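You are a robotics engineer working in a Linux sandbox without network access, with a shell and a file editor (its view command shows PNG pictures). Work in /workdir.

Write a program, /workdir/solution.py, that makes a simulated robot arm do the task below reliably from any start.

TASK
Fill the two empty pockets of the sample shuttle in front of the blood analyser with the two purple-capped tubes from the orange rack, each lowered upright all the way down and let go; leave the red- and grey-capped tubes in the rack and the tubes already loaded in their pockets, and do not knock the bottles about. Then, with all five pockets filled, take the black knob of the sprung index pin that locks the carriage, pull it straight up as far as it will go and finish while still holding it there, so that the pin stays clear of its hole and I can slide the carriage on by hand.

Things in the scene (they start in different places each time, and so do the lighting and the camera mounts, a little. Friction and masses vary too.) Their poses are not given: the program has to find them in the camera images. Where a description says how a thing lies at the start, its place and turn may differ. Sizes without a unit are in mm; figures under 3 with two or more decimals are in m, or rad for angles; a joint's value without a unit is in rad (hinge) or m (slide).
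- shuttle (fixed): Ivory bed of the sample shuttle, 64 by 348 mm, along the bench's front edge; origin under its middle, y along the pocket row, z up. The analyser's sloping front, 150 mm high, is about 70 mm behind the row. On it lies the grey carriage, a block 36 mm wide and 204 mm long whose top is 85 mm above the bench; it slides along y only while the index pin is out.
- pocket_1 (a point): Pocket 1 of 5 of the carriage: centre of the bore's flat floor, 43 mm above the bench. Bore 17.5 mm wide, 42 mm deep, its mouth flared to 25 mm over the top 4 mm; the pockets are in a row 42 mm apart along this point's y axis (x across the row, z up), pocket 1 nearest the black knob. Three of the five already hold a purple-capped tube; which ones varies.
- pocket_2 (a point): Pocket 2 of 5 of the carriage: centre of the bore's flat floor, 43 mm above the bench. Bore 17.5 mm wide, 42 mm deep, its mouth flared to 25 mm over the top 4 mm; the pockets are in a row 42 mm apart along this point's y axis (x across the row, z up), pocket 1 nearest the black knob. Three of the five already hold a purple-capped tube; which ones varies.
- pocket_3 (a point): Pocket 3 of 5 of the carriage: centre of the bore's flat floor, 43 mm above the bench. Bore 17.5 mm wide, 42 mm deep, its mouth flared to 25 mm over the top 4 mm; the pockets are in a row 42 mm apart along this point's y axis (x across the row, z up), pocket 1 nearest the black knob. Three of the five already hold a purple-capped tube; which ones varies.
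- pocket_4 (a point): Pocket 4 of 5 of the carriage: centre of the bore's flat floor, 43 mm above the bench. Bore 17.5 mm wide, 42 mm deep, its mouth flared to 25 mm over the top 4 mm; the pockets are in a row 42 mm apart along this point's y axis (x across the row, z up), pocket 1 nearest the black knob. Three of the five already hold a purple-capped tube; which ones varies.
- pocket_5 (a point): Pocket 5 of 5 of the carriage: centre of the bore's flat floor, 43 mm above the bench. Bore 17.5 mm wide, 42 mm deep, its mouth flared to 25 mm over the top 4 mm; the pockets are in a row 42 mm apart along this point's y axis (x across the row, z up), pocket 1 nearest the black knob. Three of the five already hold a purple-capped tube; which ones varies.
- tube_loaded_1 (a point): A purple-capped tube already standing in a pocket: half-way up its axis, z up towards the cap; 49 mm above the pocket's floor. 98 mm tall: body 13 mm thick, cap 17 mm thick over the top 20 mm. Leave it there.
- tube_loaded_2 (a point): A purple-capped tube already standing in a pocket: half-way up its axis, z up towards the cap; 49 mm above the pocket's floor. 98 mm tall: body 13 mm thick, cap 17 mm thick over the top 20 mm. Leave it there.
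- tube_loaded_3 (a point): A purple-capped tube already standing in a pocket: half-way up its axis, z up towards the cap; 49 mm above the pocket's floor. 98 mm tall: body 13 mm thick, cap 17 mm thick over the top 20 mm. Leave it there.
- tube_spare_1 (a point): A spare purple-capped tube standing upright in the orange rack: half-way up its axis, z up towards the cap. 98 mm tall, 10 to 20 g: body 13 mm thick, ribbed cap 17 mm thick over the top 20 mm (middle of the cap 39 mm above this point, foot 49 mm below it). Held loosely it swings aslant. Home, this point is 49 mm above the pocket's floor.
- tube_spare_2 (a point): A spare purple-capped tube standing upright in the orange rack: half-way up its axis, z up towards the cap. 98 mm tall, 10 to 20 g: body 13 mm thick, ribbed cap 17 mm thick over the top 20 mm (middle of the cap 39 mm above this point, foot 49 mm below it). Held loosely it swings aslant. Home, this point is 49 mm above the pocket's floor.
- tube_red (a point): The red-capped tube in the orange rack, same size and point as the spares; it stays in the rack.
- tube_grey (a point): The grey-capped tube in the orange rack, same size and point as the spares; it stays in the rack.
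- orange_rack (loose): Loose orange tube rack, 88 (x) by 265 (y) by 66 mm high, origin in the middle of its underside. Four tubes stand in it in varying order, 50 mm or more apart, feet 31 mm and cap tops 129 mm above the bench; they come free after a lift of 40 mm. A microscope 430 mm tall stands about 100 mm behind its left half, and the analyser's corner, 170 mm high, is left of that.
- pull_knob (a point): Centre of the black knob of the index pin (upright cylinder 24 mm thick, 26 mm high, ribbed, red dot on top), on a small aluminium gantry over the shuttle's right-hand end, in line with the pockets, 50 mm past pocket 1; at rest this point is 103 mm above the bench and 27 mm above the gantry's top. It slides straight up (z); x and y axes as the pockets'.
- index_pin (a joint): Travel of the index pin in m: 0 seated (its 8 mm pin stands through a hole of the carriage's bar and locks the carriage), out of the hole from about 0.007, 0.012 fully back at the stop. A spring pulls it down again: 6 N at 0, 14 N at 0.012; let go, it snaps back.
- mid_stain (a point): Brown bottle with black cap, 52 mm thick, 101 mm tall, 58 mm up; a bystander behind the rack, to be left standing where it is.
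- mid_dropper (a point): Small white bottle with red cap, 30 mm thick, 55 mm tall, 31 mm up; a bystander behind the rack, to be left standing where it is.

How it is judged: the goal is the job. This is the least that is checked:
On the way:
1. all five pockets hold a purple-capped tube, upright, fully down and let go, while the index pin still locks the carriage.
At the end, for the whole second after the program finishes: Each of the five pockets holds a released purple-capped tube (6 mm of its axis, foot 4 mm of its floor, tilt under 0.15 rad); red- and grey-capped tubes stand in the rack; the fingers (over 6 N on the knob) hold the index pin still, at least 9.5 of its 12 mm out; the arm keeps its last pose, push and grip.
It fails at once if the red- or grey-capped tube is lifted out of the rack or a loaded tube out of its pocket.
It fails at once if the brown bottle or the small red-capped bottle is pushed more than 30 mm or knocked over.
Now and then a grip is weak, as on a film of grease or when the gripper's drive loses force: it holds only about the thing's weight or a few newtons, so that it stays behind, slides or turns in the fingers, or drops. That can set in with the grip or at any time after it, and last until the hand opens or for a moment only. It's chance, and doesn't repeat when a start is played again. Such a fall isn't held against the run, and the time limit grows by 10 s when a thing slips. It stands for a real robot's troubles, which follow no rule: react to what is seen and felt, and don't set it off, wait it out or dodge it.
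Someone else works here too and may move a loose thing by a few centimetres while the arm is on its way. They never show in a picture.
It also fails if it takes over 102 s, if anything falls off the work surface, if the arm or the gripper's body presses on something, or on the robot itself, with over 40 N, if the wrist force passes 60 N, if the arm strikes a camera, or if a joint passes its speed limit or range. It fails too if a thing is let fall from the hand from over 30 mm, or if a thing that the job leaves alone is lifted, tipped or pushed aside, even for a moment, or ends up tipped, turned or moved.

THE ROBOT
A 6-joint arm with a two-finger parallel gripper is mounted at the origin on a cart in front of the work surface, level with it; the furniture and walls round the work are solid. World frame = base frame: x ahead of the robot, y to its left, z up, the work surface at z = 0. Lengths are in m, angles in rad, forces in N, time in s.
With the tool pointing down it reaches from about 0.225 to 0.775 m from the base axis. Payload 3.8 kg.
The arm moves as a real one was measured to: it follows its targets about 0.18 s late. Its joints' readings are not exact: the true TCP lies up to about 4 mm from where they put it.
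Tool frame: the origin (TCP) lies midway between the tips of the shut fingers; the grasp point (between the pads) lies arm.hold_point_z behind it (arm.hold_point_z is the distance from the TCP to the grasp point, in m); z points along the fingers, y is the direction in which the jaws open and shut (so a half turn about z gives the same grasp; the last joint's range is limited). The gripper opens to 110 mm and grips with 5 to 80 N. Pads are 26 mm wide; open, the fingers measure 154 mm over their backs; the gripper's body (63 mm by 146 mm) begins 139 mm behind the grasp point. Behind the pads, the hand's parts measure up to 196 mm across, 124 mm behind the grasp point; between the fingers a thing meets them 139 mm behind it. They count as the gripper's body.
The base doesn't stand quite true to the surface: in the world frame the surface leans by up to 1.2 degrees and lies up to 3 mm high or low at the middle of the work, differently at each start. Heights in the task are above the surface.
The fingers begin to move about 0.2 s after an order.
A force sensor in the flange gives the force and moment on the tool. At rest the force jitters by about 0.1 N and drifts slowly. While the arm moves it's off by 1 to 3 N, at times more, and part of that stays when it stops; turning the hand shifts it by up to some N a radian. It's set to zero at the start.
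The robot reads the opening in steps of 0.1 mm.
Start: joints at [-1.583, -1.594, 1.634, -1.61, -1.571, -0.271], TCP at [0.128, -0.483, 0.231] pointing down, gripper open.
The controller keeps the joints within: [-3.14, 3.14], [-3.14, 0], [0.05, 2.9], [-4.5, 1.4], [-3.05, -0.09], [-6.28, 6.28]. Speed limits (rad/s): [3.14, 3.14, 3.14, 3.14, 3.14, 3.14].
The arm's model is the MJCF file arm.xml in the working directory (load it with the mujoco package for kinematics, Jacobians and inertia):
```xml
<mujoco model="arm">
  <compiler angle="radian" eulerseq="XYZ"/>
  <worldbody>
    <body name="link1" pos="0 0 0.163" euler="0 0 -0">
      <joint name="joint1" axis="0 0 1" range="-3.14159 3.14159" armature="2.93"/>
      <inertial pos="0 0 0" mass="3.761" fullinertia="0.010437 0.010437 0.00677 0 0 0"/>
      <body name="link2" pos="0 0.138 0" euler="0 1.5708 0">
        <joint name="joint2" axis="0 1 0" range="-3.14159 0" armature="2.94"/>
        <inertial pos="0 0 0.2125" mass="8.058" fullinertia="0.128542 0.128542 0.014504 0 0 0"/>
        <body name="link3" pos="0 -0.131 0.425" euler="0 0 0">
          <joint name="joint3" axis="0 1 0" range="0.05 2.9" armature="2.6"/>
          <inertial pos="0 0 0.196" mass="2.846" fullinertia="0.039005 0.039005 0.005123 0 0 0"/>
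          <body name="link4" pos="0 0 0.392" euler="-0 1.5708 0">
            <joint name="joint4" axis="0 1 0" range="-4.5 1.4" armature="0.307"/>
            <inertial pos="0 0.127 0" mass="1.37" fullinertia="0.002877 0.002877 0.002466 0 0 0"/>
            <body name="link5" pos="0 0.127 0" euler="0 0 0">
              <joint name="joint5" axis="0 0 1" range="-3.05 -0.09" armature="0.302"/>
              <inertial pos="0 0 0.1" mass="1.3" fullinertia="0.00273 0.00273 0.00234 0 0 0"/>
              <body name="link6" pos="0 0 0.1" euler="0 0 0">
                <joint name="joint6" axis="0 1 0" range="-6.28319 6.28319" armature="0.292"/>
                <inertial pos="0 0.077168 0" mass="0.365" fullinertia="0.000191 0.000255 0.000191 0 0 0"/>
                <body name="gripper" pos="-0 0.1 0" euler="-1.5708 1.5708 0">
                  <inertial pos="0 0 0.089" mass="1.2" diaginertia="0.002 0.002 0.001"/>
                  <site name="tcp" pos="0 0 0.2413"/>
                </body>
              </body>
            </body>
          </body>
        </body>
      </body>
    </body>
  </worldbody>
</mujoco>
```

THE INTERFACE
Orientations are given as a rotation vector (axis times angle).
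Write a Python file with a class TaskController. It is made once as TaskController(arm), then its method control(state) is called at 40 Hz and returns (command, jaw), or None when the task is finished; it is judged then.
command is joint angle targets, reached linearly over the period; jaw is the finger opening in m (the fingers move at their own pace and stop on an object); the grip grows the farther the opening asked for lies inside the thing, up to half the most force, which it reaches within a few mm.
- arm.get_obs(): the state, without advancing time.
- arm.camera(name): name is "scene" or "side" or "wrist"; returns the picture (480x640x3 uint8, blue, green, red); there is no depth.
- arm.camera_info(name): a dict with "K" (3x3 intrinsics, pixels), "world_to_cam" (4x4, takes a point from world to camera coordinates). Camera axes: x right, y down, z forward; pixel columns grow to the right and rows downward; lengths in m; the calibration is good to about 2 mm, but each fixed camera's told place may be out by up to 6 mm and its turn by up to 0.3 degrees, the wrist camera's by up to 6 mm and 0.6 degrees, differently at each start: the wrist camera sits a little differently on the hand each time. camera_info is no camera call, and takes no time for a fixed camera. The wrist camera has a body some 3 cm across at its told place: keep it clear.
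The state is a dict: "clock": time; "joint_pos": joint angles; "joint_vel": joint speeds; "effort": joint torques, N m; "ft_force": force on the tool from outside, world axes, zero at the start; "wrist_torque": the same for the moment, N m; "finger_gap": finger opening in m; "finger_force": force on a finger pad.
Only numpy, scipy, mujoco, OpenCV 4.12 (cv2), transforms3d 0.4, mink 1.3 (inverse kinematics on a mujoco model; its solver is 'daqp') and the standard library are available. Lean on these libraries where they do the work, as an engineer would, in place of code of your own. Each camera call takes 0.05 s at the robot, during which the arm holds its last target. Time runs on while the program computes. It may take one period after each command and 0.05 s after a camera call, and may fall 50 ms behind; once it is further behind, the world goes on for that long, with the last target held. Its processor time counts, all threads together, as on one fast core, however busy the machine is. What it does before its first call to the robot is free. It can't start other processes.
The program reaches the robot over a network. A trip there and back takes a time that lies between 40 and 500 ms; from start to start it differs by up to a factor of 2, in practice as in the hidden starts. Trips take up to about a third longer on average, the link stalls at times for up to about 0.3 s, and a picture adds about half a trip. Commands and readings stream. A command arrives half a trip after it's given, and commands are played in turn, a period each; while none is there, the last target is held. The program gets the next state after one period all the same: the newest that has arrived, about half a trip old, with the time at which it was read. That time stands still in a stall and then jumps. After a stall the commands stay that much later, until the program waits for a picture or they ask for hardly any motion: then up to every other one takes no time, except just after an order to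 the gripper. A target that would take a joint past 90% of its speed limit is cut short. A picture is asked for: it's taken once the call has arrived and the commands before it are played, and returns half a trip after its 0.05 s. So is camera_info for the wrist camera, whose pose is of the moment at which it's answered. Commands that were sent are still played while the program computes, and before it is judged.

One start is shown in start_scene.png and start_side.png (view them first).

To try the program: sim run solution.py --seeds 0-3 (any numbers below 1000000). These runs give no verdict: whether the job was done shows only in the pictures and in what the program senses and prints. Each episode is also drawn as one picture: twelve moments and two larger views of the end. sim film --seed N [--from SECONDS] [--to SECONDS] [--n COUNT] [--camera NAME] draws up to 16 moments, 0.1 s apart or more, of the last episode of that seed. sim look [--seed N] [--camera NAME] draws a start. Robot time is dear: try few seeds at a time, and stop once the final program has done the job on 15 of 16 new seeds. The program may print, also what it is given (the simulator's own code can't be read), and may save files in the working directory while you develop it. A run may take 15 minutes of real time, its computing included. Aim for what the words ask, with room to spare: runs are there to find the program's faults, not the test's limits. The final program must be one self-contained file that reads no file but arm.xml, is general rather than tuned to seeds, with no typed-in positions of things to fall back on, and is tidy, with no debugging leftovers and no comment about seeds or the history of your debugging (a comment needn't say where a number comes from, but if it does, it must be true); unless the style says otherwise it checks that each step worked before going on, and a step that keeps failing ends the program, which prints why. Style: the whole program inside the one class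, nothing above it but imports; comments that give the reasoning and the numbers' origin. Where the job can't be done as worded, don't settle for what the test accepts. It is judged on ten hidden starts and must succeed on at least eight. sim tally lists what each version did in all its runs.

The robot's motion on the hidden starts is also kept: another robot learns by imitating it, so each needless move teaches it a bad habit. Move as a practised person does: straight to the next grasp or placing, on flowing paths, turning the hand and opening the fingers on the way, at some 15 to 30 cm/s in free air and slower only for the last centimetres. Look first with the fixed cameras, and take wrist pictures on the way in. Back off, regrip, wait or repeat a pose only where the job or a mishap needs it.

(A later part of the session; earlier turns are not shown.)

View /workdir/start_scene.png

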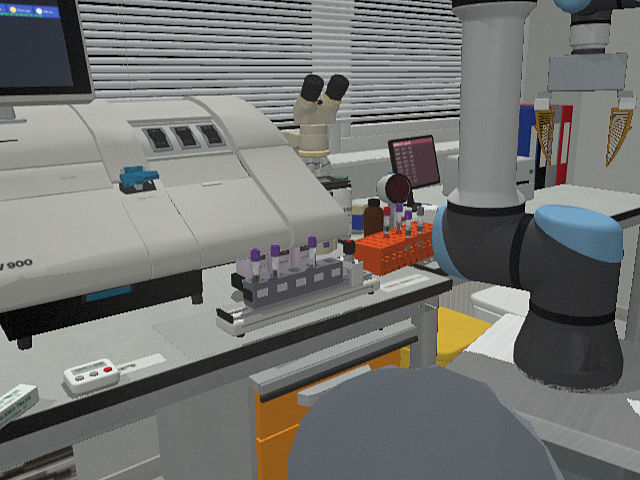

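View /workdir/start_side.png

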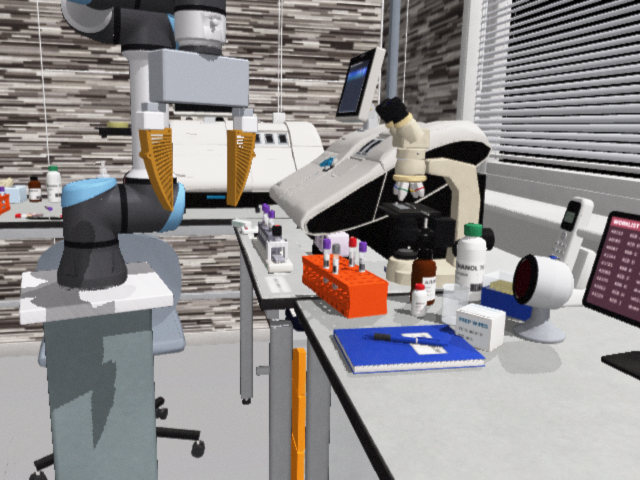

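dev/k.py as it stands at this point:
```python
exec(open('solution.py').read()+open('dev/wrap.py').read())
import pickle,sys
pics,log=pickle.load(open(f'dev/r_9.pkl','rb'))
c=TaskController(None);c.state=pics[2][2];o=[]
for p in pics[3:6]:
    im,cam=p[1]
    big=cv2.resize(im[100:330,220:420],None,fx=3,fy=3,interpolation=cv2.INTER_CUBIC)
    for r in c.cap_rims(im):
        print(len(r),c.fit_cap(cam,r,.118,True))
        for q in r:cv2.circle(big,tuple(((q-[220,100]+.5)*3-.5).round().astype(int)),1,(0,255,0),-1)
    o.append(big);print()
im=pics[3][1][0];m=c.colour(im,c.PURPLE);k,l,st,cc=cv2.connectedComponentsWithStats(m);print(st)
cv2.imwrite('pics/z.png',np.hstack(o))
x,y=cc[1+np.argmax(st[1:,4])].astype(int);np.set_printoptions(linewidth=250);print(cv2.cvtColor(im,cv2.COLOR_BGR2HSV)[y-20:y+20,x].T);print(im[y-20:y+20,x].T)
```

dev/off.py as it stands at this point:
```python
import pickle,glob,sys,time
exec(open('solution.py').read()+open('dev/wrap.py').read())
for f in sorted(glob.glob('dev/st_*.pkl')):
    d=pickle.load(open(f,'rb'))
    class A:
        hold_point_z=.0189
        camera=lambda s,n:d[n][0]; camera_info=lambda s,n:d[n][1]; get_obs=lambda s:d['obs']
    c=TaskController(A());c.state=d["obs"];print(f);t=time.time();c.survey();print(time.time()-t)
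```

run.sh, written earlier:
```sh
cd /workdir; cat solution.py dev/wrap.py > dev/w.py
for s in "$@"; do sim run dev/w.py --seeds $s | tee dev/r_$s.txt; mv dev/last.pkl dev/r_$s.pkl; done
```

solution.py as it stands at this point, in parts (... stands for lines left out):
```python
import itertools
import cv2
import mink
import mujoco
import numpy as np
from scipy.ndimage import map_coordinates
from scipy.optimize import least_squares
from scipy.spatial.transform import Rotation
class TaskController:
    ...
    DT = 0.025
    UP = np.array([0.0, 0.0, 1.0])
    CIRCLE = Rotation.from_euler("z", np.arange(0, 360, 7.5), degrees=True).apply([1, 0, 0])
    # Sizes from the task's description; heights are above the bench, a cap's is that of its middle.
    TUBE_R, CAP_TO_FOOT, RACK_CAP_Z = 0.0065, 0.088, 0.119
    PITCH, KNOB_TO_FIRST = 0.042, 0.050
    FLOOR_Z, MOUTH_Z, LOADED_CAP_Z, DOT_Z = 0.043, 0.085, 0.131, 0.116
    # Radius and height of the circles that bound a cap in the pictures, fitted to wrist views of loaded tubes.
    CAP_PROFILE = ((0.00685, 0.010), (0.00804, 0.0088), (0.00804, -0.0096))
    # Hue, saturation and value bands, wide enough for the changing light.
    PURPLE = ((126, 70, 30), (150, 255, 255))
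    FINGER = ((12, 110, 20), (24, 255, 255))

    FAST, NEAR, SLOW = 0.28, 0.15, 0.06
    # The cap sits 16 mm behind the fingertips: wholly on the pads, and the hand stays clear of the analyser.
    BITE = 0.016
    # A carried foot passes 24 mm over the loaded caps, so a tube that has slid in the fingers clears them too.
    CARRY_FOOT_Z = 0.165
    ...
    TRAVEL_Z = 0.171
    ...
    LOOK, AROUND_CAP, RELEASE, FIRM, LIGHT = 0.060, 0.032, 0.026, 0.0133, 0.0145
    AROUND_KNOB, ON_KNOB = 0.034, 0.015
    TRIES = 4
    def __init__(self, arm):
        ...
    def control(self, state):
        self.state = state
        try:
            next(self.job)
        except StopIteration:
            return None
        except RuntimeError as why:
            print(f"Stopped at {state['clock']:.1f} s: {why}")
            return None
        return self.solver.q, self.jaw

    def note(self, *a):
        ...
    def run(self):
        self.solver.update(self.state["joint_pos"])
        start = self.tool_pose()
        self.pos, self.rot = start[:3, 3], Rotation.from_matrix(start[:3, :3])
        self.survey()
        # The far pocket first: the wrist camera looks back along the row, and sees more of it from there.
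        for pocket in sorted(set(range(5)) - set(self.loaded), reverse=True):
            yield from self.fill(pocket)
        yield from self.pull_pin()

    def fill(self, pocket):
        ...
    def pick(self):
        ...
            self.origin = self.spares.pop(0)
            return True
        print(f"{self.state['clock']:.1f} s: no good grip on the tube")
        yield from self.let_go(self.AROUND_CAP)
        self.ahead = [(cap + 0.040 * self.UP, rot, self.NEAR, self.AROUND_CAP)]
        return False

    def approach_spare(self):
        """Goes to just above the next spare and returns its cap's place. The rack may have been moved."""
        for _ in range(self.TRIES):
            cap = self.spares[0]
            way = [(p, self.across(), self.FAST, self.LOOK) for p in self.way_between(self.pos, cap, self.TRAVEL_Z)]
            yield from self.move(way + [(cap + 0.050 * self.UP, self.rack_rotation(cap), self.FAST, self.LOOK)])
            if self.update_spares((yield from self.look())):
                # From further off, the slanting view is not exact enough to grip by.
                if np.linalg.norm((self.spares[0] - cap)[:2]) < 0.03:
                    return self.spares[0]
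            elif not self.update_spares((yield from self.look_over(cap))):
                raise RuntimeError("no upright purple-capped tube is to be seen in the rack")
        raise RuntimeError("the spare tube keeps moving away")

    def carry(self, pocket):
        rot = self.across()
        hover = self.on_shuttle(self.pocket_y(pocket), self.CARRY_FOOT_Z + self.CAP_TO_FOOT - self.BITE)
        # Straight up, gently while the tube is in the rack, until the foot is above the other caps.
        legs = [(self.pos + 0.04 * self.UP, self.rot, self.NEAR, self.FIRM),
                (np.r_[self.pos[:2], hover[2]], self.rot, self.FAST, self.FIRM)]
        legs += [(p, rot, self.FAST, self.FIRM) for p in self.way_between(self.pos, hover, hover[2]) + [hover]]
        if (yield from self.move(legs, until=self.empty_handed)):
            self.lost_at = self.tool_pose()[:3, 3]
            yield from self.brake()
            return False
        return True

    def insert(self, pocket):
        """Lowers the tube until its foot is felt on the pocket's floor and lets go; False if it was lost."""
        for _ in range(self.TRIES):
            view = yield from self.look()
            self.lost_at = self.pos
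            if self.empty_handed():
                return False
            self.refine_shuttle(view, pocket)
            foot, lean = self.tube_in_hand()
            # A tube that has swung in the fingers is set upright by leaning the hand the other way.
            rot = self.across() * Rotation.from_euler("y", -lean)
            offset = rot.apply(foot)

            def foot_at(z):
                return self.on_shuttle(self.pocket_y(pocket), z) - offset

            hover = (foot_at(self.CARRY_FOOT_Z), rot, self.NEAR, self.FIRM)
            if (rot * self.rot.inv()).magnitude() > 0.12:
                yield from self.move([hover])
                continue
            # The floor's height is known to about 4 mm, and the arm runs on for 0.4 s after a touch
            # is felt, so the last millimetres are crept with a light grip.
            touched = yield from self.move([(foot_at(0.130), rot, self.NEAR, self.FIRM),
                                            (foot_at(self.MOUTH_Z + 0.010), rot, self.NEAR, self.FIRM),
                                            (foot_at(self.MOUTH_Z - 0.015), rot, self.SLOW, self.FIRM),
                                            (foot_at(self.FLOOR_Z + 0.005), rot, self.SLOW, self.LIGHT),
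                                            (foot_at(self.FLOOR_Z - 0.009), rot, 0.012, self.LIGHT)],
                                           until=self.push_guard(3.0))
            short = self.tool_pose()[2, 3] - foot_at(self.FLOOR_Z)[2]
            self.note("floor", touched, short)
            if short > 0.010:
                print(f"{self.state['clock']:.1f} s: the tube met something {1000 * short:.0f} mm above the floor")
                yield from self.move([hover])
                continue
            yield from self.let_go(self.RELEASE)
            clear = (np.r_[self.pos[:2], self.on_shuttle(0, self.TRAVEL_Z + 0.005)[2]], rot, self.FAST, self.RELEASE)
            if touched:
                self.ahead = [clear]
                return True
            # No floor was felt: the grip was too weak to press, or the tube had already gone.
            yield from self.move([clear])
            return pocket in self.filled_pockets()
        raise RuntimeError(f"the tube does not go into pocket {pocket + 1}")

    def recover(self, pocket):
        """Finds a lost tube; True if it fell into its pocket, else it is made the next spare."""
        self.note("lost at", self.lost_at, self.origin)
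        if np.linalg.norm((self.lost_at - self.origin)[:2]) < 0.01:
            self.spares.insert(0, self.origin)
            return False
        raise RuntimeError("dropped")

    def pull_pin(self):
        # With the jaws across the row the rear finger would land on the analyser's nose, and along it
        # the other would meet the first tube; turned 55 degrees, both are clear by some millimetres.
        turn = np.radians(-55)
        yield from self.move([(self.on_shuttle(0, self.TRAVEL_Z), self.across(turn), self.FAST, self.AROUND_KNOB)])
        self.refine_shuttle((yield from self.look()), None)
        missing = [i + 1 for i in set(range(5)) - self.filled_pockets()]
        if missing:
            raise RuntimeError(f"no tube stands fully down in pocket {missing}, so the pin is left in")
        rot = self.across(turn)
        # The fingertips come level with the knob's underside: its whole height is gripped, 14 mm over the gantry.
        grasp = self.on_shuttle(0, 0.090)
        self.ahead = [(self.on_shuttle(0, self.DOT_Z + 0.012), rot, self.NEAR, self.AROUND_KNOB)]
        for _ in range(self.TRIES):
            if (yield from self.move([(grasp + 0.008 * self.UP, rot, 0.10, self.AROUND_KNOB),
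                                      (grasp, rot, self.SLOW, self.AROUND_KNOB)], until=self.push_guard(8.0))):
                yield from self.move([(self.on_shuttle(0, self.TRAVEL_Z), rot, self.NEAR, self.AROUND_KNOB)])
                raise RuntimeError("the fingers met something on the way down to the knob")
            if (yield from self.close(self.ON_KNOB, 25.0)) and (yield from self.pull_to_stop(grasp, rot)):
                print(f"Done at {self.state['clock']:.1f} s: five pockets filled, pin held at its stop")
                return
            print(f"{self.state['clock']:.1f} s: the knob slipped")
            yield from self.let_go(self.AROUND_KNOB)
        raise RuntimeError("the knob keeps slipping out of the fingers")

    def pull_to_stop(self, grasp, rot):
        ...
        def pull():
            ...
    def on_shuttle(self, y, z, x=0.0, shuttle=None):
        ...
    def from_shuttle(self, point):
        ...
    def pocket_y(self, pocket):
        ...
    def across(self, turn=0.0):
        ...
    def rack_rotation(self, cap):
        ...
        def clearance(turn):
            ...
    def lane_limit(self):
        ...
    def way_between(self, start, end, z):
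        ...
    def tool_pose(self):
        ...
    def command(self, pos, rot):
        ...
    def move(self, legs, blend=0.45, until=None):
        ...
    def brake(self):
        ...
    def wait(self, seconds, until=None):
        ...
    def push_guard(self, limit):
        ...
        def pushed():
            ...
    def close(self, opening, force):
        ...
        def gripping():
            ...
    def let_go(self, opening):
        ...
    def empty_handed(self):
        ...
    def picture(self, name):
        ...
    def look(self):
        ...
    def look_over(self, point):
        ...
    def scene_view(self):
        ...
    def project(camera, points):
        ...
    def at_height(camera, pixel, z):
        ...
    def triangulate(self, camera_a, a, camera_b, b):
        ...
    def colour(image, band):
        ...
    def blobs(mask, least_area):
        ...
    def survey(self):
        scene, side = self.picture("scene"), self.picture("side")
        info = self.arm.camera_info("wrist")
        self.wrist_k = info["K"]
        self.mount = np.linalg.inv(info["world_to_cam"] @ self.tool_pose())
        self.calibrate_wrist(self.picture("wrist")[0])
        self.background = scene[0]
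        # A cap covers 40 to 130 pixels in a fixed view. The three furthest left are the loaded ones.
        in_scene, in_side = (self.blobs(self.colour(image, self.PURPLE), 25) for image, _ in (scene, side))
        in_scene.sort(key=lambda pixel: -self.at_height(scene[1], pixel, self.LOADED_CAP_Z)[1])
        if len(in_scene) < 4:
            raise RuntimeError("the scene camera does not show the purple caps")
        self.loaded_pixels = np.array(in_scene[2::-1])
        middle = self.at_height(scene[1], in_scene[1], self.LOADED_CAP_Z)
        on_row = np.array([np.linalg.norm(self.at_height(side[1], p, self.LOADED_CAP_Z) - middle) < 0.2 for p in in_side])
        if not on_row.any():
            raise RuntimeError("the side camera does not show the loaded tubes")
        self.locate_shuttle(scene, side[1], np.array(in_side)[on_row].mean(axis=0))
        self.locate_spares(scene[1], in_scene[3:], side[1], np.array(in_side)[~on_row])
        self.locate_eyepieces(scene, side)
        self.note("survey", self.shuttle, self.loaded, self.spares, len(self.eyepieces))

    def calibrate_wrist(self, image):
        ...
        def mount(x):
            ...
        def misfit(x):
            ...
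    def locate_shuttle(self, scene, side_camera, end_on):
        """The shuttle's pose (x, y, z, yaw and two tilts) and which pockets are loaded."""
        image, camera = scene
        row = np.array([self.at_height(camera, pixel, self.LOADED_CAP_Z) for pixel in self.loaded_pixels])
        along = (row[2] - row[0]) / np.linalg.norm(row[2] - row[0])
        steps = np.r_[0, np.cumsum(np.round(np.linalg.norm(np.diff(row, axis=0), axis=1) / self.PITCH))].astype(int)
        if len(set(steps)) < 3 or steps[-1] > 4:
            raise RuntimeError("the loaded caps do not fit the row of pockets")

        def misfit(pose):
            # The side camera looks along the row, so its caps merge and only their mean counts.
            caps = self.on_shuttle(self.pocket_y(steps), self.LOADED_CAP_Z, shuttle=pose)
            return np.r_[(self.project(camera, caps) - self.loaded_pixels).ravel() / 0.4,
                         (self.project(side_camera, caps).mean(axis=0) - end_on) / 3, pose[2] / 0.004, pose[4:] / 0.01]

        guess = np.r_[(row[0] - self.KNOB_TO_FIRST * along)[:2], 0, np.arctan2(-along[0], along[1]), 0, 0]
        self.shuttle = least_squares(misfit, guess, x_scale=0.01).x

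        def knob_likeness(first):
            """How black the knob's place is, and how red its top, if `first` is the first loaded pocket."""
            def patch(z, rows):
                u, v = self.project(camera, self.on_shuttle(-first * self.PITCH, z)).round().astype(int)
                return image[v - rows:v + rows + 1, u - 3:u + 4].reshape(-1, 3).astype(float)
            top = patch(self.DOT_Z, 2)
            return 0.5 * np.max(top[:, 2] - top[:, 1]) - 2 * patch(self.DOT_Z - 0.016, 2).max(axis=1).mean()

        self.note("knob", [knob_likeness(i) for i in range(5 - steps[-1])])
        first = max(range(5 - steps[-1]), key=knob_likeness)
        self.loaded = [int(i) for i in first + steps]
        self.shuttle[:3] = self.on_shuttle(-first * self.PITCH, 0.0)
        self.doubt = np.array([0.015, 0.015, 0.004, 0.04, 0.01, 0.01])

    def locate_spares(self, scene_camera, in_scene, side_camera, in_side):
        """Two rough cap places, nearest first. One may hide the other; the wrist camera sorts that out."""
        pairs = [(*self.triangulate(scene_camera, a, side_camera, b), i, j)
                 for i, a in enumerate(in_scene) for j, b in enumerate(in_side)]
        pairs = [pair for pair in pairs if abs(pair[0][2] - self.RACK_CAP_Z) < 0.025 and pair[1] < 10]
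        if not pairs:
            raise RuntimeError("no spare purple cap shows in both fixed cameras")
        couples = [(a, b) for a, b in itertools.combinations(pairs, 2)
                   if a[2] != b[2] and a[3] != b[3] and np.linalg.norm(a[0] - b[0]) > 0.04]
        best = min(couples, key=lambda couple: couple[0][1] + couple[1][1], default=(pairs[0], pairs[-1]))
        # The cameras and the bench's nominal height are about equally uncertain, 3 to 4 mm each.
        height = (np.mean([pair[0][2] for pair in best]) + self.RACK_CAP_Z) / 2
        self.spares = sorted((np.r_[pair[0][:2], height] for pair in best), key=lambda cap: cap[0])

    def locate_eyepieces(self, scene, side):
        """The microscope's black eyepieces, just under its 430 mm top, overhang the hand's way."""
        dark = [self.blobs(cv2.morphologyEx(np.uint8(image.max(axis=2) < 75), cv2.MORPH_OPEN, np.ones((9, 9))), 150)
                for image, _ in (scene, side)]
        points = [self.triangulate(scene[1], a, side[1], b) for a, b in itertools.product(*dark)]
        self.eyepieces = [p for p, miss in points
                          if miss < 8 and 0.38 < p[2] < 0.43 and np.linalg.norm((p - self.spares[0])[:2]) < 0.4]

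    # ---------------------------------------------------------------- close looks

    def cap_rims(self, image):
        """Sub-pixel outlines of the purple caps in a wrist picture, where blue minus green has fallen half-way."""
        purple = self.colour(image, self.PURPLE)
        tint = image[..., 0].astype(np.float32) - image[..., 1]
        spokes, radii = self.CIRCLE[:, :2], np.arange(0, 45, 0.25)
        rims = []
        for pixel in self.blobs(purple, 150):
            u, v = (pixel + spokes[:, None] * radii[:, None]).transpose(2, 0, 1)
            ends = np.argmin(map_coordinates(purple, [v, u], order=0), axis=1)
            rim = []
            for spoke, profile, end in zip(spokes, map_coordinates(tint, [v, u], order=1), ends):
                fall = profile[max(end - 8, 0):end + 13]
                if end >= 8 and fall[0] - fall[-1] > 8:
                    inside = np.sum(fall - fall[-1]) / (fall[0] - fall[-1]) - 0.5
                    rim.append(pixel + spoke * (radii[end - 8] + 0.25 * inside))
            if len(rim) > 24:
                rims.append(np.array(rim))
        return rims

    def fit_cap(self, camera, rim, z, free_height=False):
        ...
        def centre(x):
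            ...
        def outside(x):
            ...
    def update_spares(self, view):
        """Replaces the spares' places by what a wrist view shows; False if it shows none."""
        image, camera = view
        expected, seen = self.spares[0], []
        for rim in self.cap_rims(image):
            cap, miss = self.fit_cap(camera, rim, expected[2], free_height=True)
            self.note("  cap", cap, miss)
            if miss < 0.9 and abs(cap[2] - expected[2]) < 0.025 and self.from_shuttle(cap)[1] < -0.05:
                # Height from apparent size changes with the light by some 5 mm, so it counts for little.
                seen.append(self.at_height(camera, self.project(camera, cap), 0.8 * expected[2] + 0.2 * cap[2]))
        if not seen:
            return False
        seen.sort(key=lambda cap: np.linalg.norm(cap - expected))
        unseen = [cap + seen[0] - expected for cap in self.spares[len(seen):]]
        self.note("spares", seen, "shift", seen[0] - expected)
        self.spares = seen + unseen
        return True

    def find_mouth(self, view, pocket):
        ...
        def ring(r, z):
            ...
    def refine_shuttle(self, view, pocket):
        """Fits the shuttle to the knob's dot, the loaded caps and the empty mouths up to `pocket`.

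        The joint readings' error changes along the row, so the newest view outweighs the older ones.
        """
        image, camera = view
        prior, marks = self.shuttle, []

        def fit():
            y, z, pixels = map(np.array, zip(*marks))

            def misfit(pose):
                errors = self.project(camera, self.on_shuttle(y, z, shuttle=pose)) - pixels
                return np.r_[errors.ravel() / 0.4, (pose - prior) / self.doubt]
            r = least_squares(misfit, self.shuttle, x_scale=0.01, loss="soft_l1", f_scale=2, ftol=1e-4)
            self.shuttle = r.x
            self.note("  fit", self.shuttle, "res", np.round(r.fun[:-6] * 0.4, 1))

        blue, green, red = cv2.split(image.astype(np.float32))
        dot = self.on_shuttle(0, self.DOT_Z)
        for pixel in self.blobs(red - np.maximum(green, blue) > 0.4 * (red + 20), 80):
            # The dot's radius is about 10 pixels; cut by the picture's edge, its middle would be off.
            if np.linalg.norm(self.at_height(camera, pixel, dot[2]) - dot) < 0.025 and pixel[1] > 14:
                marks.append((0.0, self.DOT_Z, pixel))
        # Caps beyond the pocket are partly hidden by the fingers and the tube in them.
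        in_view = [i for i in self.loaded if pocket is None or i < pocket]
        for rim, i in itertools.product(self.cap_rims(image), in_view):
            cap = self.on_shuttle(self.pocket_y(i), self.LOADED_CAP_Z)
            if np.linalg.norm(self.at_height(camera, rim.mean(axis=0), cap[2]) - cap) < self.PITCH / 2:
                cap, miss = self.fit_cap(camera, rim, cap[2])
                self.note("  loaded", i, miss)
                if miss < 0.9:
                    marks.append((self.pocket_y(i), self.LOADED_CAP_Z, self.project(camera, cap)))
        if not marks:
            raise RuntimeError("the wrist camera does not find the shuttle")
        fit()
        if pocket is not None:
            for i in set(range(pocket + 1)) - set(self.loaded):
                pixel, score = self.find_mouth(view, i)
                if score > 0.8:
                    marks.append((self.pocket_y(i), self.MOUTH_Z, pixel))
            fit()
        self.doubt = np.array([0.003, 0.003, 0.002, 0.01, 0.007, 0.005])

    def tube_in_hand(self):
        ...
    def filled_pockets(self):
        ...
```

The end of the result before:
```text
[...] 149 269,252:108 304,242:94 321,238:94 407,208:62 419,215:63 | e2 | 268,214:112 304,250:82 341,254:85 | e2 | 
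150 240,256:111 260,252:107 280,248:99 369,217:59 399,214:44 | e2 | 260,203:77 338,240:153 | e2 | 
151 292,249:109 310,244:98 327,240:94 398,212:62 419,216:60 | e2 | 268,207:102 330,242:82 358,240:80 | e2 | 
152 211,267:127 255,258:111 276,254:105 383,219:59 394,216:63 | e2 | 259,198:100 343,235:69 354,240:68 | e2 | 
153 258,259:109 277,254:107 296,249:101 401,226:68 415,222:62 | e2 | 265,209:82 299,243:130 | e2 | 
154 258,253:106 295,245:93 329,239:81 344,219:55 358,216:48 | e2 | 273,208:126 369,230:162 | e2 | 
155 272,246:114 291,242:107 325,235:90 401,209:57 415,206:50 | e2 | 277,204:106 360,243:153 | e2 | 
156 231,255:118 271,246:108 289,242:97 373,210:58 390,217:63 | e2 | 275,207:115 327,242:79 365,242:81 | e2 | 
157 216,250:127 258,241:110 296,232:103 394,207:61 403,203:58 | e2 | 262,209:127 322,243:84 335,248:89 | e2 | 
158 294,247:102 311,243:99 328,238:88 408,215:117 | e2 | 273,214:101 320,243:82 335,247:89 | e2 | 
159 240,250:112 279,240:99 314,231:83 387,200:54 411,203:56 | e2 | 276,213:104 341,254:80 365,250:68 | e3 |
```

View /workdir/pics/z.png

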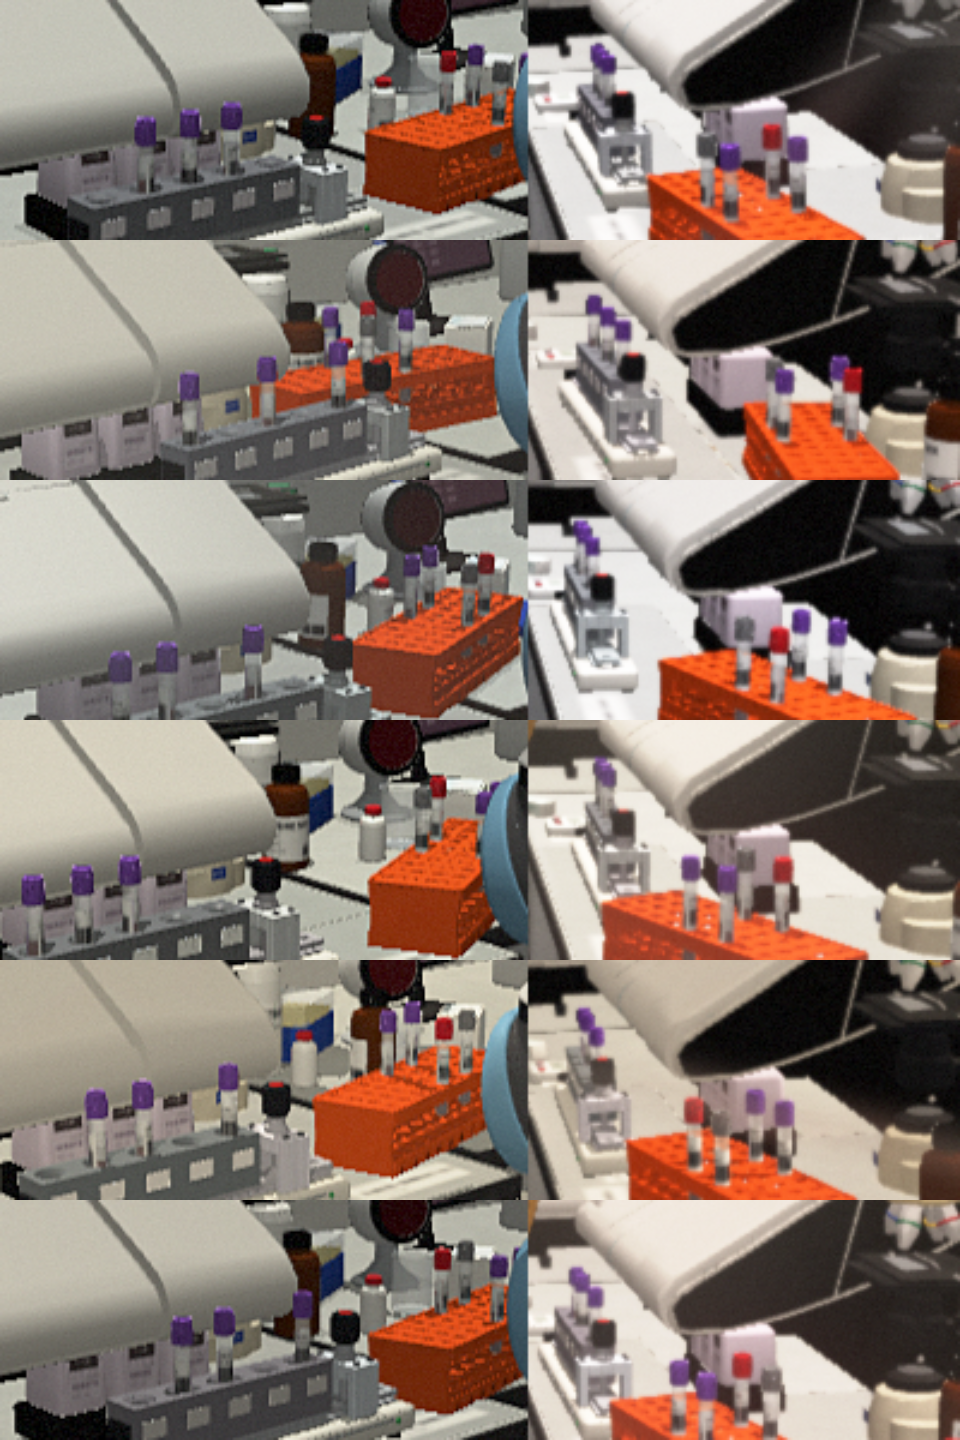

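```bash
cd /workdir; python - <<'E'
s=open('solution.py').read()
def cut(a,b,new):
    global s
    i=s.index(a);j=s.index(b,i) if b else len(s);s=s[:i]+new+s[j:]
def rep(a,b):
    global s
    assert s.count(a)==1,(a,s.count(a));s=s.replace(a,b)
rep('''    PURPLE = ((126, 70, 30), (150, 255, 255))
''','''    # Close up, glare from the orange rack tinges a shaded purple cap towards red; the red cap is beyond 175.
    PURPLE = ((126, 62, 30), (158, 255, 255))
    PURPLE_NEAR = ((124, 55, 25), (169, 255, 255))
''')
rep("purple = self.colour(image, self.PURPLE)\n        tint","purple = self.colour(image, self.PURPLE_NEAR)\n        tint")
rep("            if len(rim) > 24:\n","            if len(rim) > 24 and np.min(rim) > 2:  # mostly found, and not cut by the picture's edge\n")
rep("image.max(axis=2) < 75","image.max(axis=2) < 85")
rep("miss < 0.9 and abs","miss < 1.2 and abs")
cut("        blue, green, red = cv2.split(image.astype(np.float32))\n        dot","        # Caps beyond",'''        dot = self.on_shuttle(0, self.DOT_Z)
        blue, green, red = cv2.split(image.astype(np.float32))
        # Red, but not the fingers' orange. Cut by the picture's edge, the 20 pixel dot's middle would be off.
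        for pixel in self.blobs(red - green > np.maximum(0.27 * (red + 20), 2 * np.abs(green - blue)), 80):
            if np.linalg.norm(self.at_height(camera, pixel, dot[2]) - dot) < 0.025 and pixel[1] > 14:
                marks.append((0.0, self.DOT_Z, pixel))
''')
rep("if len(in_scene) < 4:\n            raise RuntimeError(\"the scene camera does not show the purple caps\")","if len(in_scene) < 3:\n            raise RuntimeError(\"the scene camera does not show the three loaded tubes\")")
cut("    def locate_spares","    def locate_eyepieces",'''    def locate_spares(self, scene_camera, in_scene, side_camera, in_side):
        """Two rough cap places. Another tube or the robot may hide a cap; the wrist camera sorts that out."""
        pairs = [(*self.triangulate(scene_camera, a, side_camera, b), i, j)
                 for i, a in enumerate(in_scene) for j, b in enumerate(in_side)]
        pairs = sorted((p for p in pairs if abs(p[0][2] - self.RACK_CAP_Z) < 0.025 and p[1] < 10), key=lambda p: p[1])
        couples = [(a, b) for a, b in itertools.combinations(pairs, 2)
                   if a[2] != b[2] and a[3] != b[3] and np.linalg.norm(a[0] - b[0]) > 0.04]
        if couples:
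            caps = sorted((p[0] for p in min(couples, key=lambda c: c[0][1] + c[1][1])), key=lambda cap: cap[0])
        else:
            caps = [p[0] for p in pairs] or ([self.at_height(side_camera, b, self.RACK_CAP_Z) for b in in_side]
                                             + [self.at_height(scene_camera, a, self.RACK_CAP_Z) for a in in_scene])
        caps = [cap for cap in caps if 0.3 < np.linalg.norm(cap[:2]) < 0.775]  # within the arm's reach
        if not caps:
            raise RuntimeError("no spare purple cap shows in the fixed cameras")
        # The cameras and the bench's nominal height are about equally uncertain, 3 to 4 mm each.
        height = (np.mean(caps, axis=0)[2] + self.RACK_CAP_Z) / 2
        self.spares = [np.r_[cap[:2], height] for cap in (caps * 2)[:2]]

''')
cut("        # The far pocket first","    def approach_spare",'''        mishaps = 0
        while self.empty:
            # The far pocket first: the wrist camera looks back along the row, and sees more of it from there.
            pocket = max(self.empty)
            if (yield from self.pick()) and (yield from self.carry(pocket)) and (yield from self.insert(pocket)):
                self.empty.discard(pocket)
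            else:
                mishaps += 1
                if mishaps > self.TRIES:
                    raise RuntimeError(f"the tube for pocket {pocket + 1} keeps slipping from the fingers")
        yield from self.pull_pin()

    def report(self, event):
        print(f"{self.state['clock']:.1f} s: {event}")

    def pick(self):
        """Grips the next spare by its cap."""
        cap = self.spares[0]
        if not self.around(cap):
            cap = yield from self.approach_spare()
            rot, grasp = self.rack_rotation(cap), cap - self.BITE * self.UP
            # Sideways corrections are over before the fingertips come level with the cap's top.
            if (yield from self.move([(cap + 0.022 * self.UP, rot, self.NEAR, self.AROUND_CAP),
                                      (grasp + 0.008 * self.UP, rot, 0.10, self.AROUND_CAP),
                                      (grasp, rot, self.SLOW, self.AROUND_CAP)], until=self.push_guard(8.0))):
                self.report("the fingers met something on the way down to the tube")
                self.ahead = [(cap + 0.045 * self.UP, rot, self.NEAR, self.AROUND_CAP)]
                return False
        if (yield from self.close(self.FIRM, 8.0)):
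            self.origin = self.spares.pop(0)
            return True
        self.report("no firm grip on the tube")
        if self.empty_handed():
            self.ahead = [(cap + 0.045 * self.UP, self.rot, self.NEAR, self.AROUND_CAP)]
        yield from self.let_go(self.AROUND_CAP)
        return False

    def around(self, cap):
        """Whether the fingers are still in place round a cap, so that they need only shut again."""
        return not self.ahead and np.linalg.norm(self.pos + self.BITE * self.UP - cap) < 0.001

''')
cut("        if (yield from self.move(legs, until=self.empty_handed))","    def insert",'''
        def over_hole(pos):
            return np.linalg.norm((pos - self.origin)[:2]) < 0.002

        # A grip that fades while the tube can still go straight back is given up; later, going on is safest.
        if not (yield from self.move(legs, until=lambda: self.empty_handed()
                                     or self.state["finger_force"] < 4.0 and over_hole(self.pos))):
            return True
        stayed = over_hole(self.tool_pose()[:3, 3])
        yield from self.brake()
        if self.empty_handed() and not stayed:
            return self.account_for_drop()
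        self.report("the grip on the tube gave way at the rack")
        self.spares.insert(0, self.origin)
        if not self.empty_handed():
            above = np.r_[self.origin[:2], self.pos[2]]
            yield from self.move([(above, legs[0][1], self.SLOW, self.FIRM),
                                  (self.origin - self.BITE * self.UP, legs[0][1], self.SLOW, self.FIRM)],
                                 until=self.push_guard(5.0))
            yield from self.let_go(self.AROUND_CAP)
        return False

''')
rep('''            self.lost_at = self.pos
            if self.empty_handed():
                return False
            self.refine_shuttle(view, pocket)
''','''            self.refine_shuttle(view, pocket)
            if self.empty_handed():
                return self.account_for_drop()
''')
rep('''print(f"{self.state['clock']:.1f} s: the tube met something {1000 * short:.0f} mm above the floor")''','''self.report(f"the tube met something {1000 * short:.0f} mm above the pocket's floor")''')
rep('''print(f"{self.state['clock']:.1f} s: the knob slipped")''','''self.report("the knob slipped")''')
rep('''print(f"Done at {self.state['clock']:.1f} s: five pockets filled, pin held at its stop")''','''self.report("done: five pockets filled, and the pin is held at its stop")''')
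rep('''print(f"Stopped at {state['clock']:.1f} s: {why}")''','''self.report(f"stopped: {why}")''')
rep("return pocket in self.filled_pockets()","return pocket in self.filled_pockets() or self.account_for_drop()")
cut("    def recover","    def pull_pin",'''    def account_for_drop(self):
        """A dropped tube either fell into a pocket or is looked for in the rack. Always False."""
        self.report("the tube dropped from the fingers")
        landed = self.empty & self.filled_pockets()
        self.empty -= landed
        if not landed:
            self.spares.append(self.origin)
        return False

''')
rep("        self.shuttle[:3] = self.on_shuttle(-first","        self.empty = set(range(5)) - set(self.loaded)\n        self.shuttle[:3] = self.on_shuttle(-first")
rep("for i in set(range(pocket + 1)) - set(self.loaded):","for i in self.empty & set(range(pocket + 1)):")
open('solution.py','w').write(s)
E
python dev/k.py | head -12; python dev/off.py | grep -e survey -e Err; bash dev/run.sh 9 126 137 141 > dev/o.txt; grep -v -e loaded -e '  fit' -e mount -e knob\ \\[ dev/o.txt
```

```text
48 (array([ 0.44446892, -0.36581201,  0.12303425]), np.float64(0.2507352273858743))

48 (array([ 0.4436993 , -0.36439868,  0.12063006]), np.float64(0.1622403960297234))
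48 (array([ 0.5036602 , -0.35237567,  0.1210339 ]), np.float64(0.3233788058061151))

48 (array([ 0.44386806, -0.36672453,  0.12453413]), np.float64(0.3216540276545592))

[[     0      0    640    480 306774]
 [   302    244     24     23    426]]
[[  3 177 167 164 165 165 164 163 162 159 156 151 150 150 150 150 150 151 150 150 149 150 149 150 149 150 150 151 149 143 142 141 146 164   1   7   7   7   7   7]
 [117 126 135 145 143 143 145 145 139 140 136 137 134 135 135 135 137 134 134 134 132 134 135 133 138 135 137 135 139 145 149 148 144 161 184 232 234 234 235 236]
 [ 76  71  66  65  66  66  67  65  68  69  75  80  84  83  83  83  82  84  84  84  85  84  85  86  85  85  84  81  88 120 145 150 143 160 194 211 219 223 225 227]]
0.82 survey [ 0.461   0.017   0.0005 -0.2523 -0.002   0.0078] [0 2 4] [[ 0.4111 -0.3491  0.1174] [ 0.477  -0.305   0.1174]] 2
0.70 survey [ 0.4369 -0.1083  0.0033 -0.2388 -0.0008  0.0032] [0 1 2] [[ 0.465  -0.3105  0.1199] [ 0.5165 -0.3437  0.1199]] 2
0.69 survey [ 0.4438 -0.0467 -0.0039 -0.2799 -0.      0.    ] [2 3 4] [[ 0.4872 -0.3268  0.1196] [ 0.5081 -0.3625  0.1196]] 2
0.51 survey [ 0.4233 -0.0389  0.0015 -0.2859  0.0003 -0.001 ] [0 1 3] [[ 0.4514 -0.3347  0.1207] [ 0.4721 -0.2996  0.1207]] 4
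0.53 survey [ 0.4486  0.0211 -0.0053 -0.3028 -0.0038  0.0121] [0 3 4] [[ 0.4518 -0.3049  0.1154] [ 0.4577 -0.3554  0.1154]] 2
0.53 survey [ 0.4448 -0.0514  0.0036 -0.2809  0.0009 -0.0032] [2 3 4] [[ 0.4026 -0.3782  0.1214] [ 0.4786 -0.3538  0.1214]] 4
0.60 survey [ 0.4481 -0.0218  0.004  -0.2882 -0.0014  0.0048] [0 1 2] [[ 0.5042 -0.4001  0.1182] [ 0.5623 -0.3801  0.1182]] 6
0.52 survey [ 0.4362 -0.0227 -0.0006 -0.2413 -0.0029  0.0119] [1 3 4] [[ 0.4373 -0.3214  0.1165] [ 0.4788 -0.3921  0.1165]] 2
0.58 survey [ 0.4595  0.0458 -0.0022 -0.2099 -0.      0.0001] [0 1 2] [[ 0.4363 -0.3636  0.1186] [ 0.4969 -0.3513  0.1186]] 2
seed 9: ran (27.82 s)
  peaks (forces smoothed over 0.04 s; joint_speed as a share of its limit): {'wrist_N': 24.06, 'joint_speed': 0.3}
  printed:
    0.58 survey [ 0.4595  0.0458 -0.0022 -0.2099 -0.      0.0001] [0 1 2] [[ 0.4363 -0.3636  0.1186] [ 0.4969 -0.3513  0.1186]] 2
    2.62   cap [ 0.4445 -0.3658  0.1232] 0.2472
    2.62 spares [[ 0.4447 -0.3648  0.1195]] shift [ 0.0084 -0.0012  0.0009]
    4.12 close True 0.0144 9.6824
    7.78   mouth 3 [ 0.75 -0.25] 1.8551
    7.78   mouth 4 [0.5 0. ] 1.9013
    7.78 in hand [-0.0023  0.      0.0716] -1.5000 0.9953
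    10.13 floor True -0.0001
    13.79   cap [ 0.5045 -0.3533  0.1214] 0.4047
    13.79 spares [[ 0.5045 -0.3529  0.1199]] shift [-0.0008 -0.0003  0.0004]
    15.29 close True 0.0144 9.6936
    18.81   mouth 3 [0.25 0.25] 1.8872
    18.81 in hand [-0.0012  0.      0.0732] -0.7500 0.9948
    21.16 floor True -0.0005
    23.37 filled [[-0.2 -0.1] [0.1 0. ] [0.1 0. ] [-0.9  0.2] [-0.1  0.5]]
    25.07 close True 0.0210 39.8791
    26.43 pull 22.7034 40.0124 0.0210
    26.4 s: done: five pockets filled, and the pin is held at its stop
seed 9 drawn, picture: /workdir/pics/film_26_9.png
1 run
seed 126: ran (31.45 s)
  peaks (forces smoothed over 0.04 s; joint_speed as a share of its limit): {'wrist_N': 24.23, 'joint_speed': 0.39}
  printed:
    0.82 survey [ 0.4215 -0.1707  0.0028 -0.2212  0.0024 -0.0108] [0 2 4] [[ 0.4883 -0.3429  0.1214] [ 0.5625 -0.3159  0.1214]] 2
    3.11   cap [ 0.4932 -0.3473  0.1256] 0.3781
    3.11 spares [[ 0.4934 -0.3464  0.1223]] shift [ 0.0051 -0.0035  0.0008]
    4.66 close True 0.0144 9.6065
    7.64   mouth 1 [0.5 0.5] 1.4918
    7.64   mouth 3 [-0.25  0.5 ] 1.8591
    7.64 in hand [0.0023 0.     0.0747] 1.5000 0.9844
    10.14 floor True -0.0006
    13.34   cap [ 0.5692 -0.32    0.1204] 0.5870
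    13.34 spares [[ 0.5689 -0.3203  0.1219]] shift [ 0.0013 -0.0009 -0.0004]
    14.89 close True 0.0144 9.6069
    15.5 s: the grip on the tube gave way at the rack
    17.59 close True 0.0140 9.1495
    20.45   mouth 1 [-0.25  0.25] 1.8503
    20.45 in hand [ 0.0003 -0.      0.0747] 1.5000 0.7834
    23.00 floor True -0.0016
    25.33 filled [[-0.1 -0.4] [ 0.  -0.2] [-0.2 -0. ] [-0.4  0.4] [0.1 0.4]]
    27.16 close True 0.0203 30.4075
    30.01 pull 19.9123 40.0164 0.0192
    30.0 s: done: five pockets filled, and the pin is held at its stop
seed 126 drawn, picture: /workdir/pics/film_27_126.png
1 run
seed 137: ran (27.95 s)
  peaks (forces smoothed over 0.04 s; joint_speed as a share of its limit): {'wrist_N': 22.27, 'joint_speed': 0.33}
  printed:
    0.58 survey [ 0.4396 -0.0522 -0.0058 -0.2561  0.0006 -0.0022] [2 3 4] [[ 0.3861 -0.3416  0.1168] [ 0.4031 -0.3752  0.1168]] 2
    2.50   cap [ 0.3993 -0.3867  0.1211] 0.1825
    2.50   cap [ 0.3901 -0.3382  0.1229] 0.3120
    2.50 spares [[ 0.3904 -0.3368  0.118 ] [ 0.3996 -0.3863  0.1177]] shift [0.0043 0.0048 0.0012]
    4.00 close True 0.0144 9.6318
    6.76   mouth 0 [-2.    0.75] 1.7650
    6.76   mouth 1 [-3.  1.] 1.9850
    6.76 in hand [0.0032 0.     0.0702] 0.7500 0.9843
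    8.92 floor True 0.0021
    11.85   cap [ 0.3997 -0.3882  0.123 ] 0.2400
    11.85 spares [[ 0.3999 -0.3871  0.1187]] shift [ 0.0003 -0.0008  0.0011]
    13.35 close True 0.0144 9.6669
    16.17   mouth 0 [-0.25  0.  ] 1.9877
    16.17 in hand [0.0055 0.     0.0701] 2.2500 0.9889
    17.49 floor True 0.0399
    17.5 s: the tube met something 40 mm above the pocket's floor
    18.98   mouth 0 [-0.25 -0.75] 1.7596
    18.98 in hand [0.0043 0.     0.0716] 1.5000 0.9889
    21.20 floor True 0.0021
    23.48 filled [[-0.2 -0.9] [ 0.  -0.7] [-0.3 -0.3] [-0. -0.] [0.4 0.2]]
    25.18 close True 0.0210 39.8762
    26.56 pull 21.8136 40.0313 0.0210
    26.6 s: done: five pockets filled, and the pin is held at its stop
seed 137 drawn, picture: /workdir/pics/film_28_137.png
1 run
seed 141: ran (27.42 s)
  peaks (forces smoothed over 0.04 s; joint_speed as a share of its limit): {'wrist_N': 23.66, 'joint_speed': 0.3}
  printed:
    0.72 survey [ 0.4444 -0.053  -0.003  -0.281  -0.0007  0.0023] [0 2 3] [[ 0.4845 -0.3092  0.1167] [ 0.4851 -0.3606  0.1167]] 2
    3.03   cap [ 0.4798 -0.3559  0.1227] 0.3091
    3.03   cap [ 0.4797 -0.3058  0.123 ] 0.2938
    3.03 spares [[ 0.48   -0.3041  0.1179] [ 0.48   -0.3553  0.1179]] shift [-0.0045  0.005   0.0013]
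    4.56 close True 0.0144 9.6482
    7.73   mouth 1 [0.75 0.  ] 1.6455
    7.73   mouth 4 [-0.25  1.  ] 1.3804
    7.73 in hand [-0.0018  0.      0.0715] -3.7500 0.8665
    10.20 floor True -0.0013
    13.62   cap [ 0.4803 -0.3583  0.1221] 0.3178
    13.62 spares [[ 0.4805 -0.3573  0.1187]] shift [ 0.0006 -0.002   0.0009]
    15.18 close True 0.0141 16.0742
    18.13   mouth 1 [0.   0.25] 1.5759
    18.13 in hand [0.0035 0.     0.0716] 2.2500 0.9426
    20.55 floor True -0.0003
    22.83 filled [[-0.5 -0.4] [-0.4 -0. ] [0.2 0.1] [0.3 0.3] [-0.4  0.8]]
    24.59 close True 0.0211 28.2910
    25.99 pull 22.8658 40.0002 0.0210
    26.0 s: done: five pockets filled, and the pin is held at its stop
seed 141 drawn, picture: /workdir/pics/film_29_141.png
1 run
```

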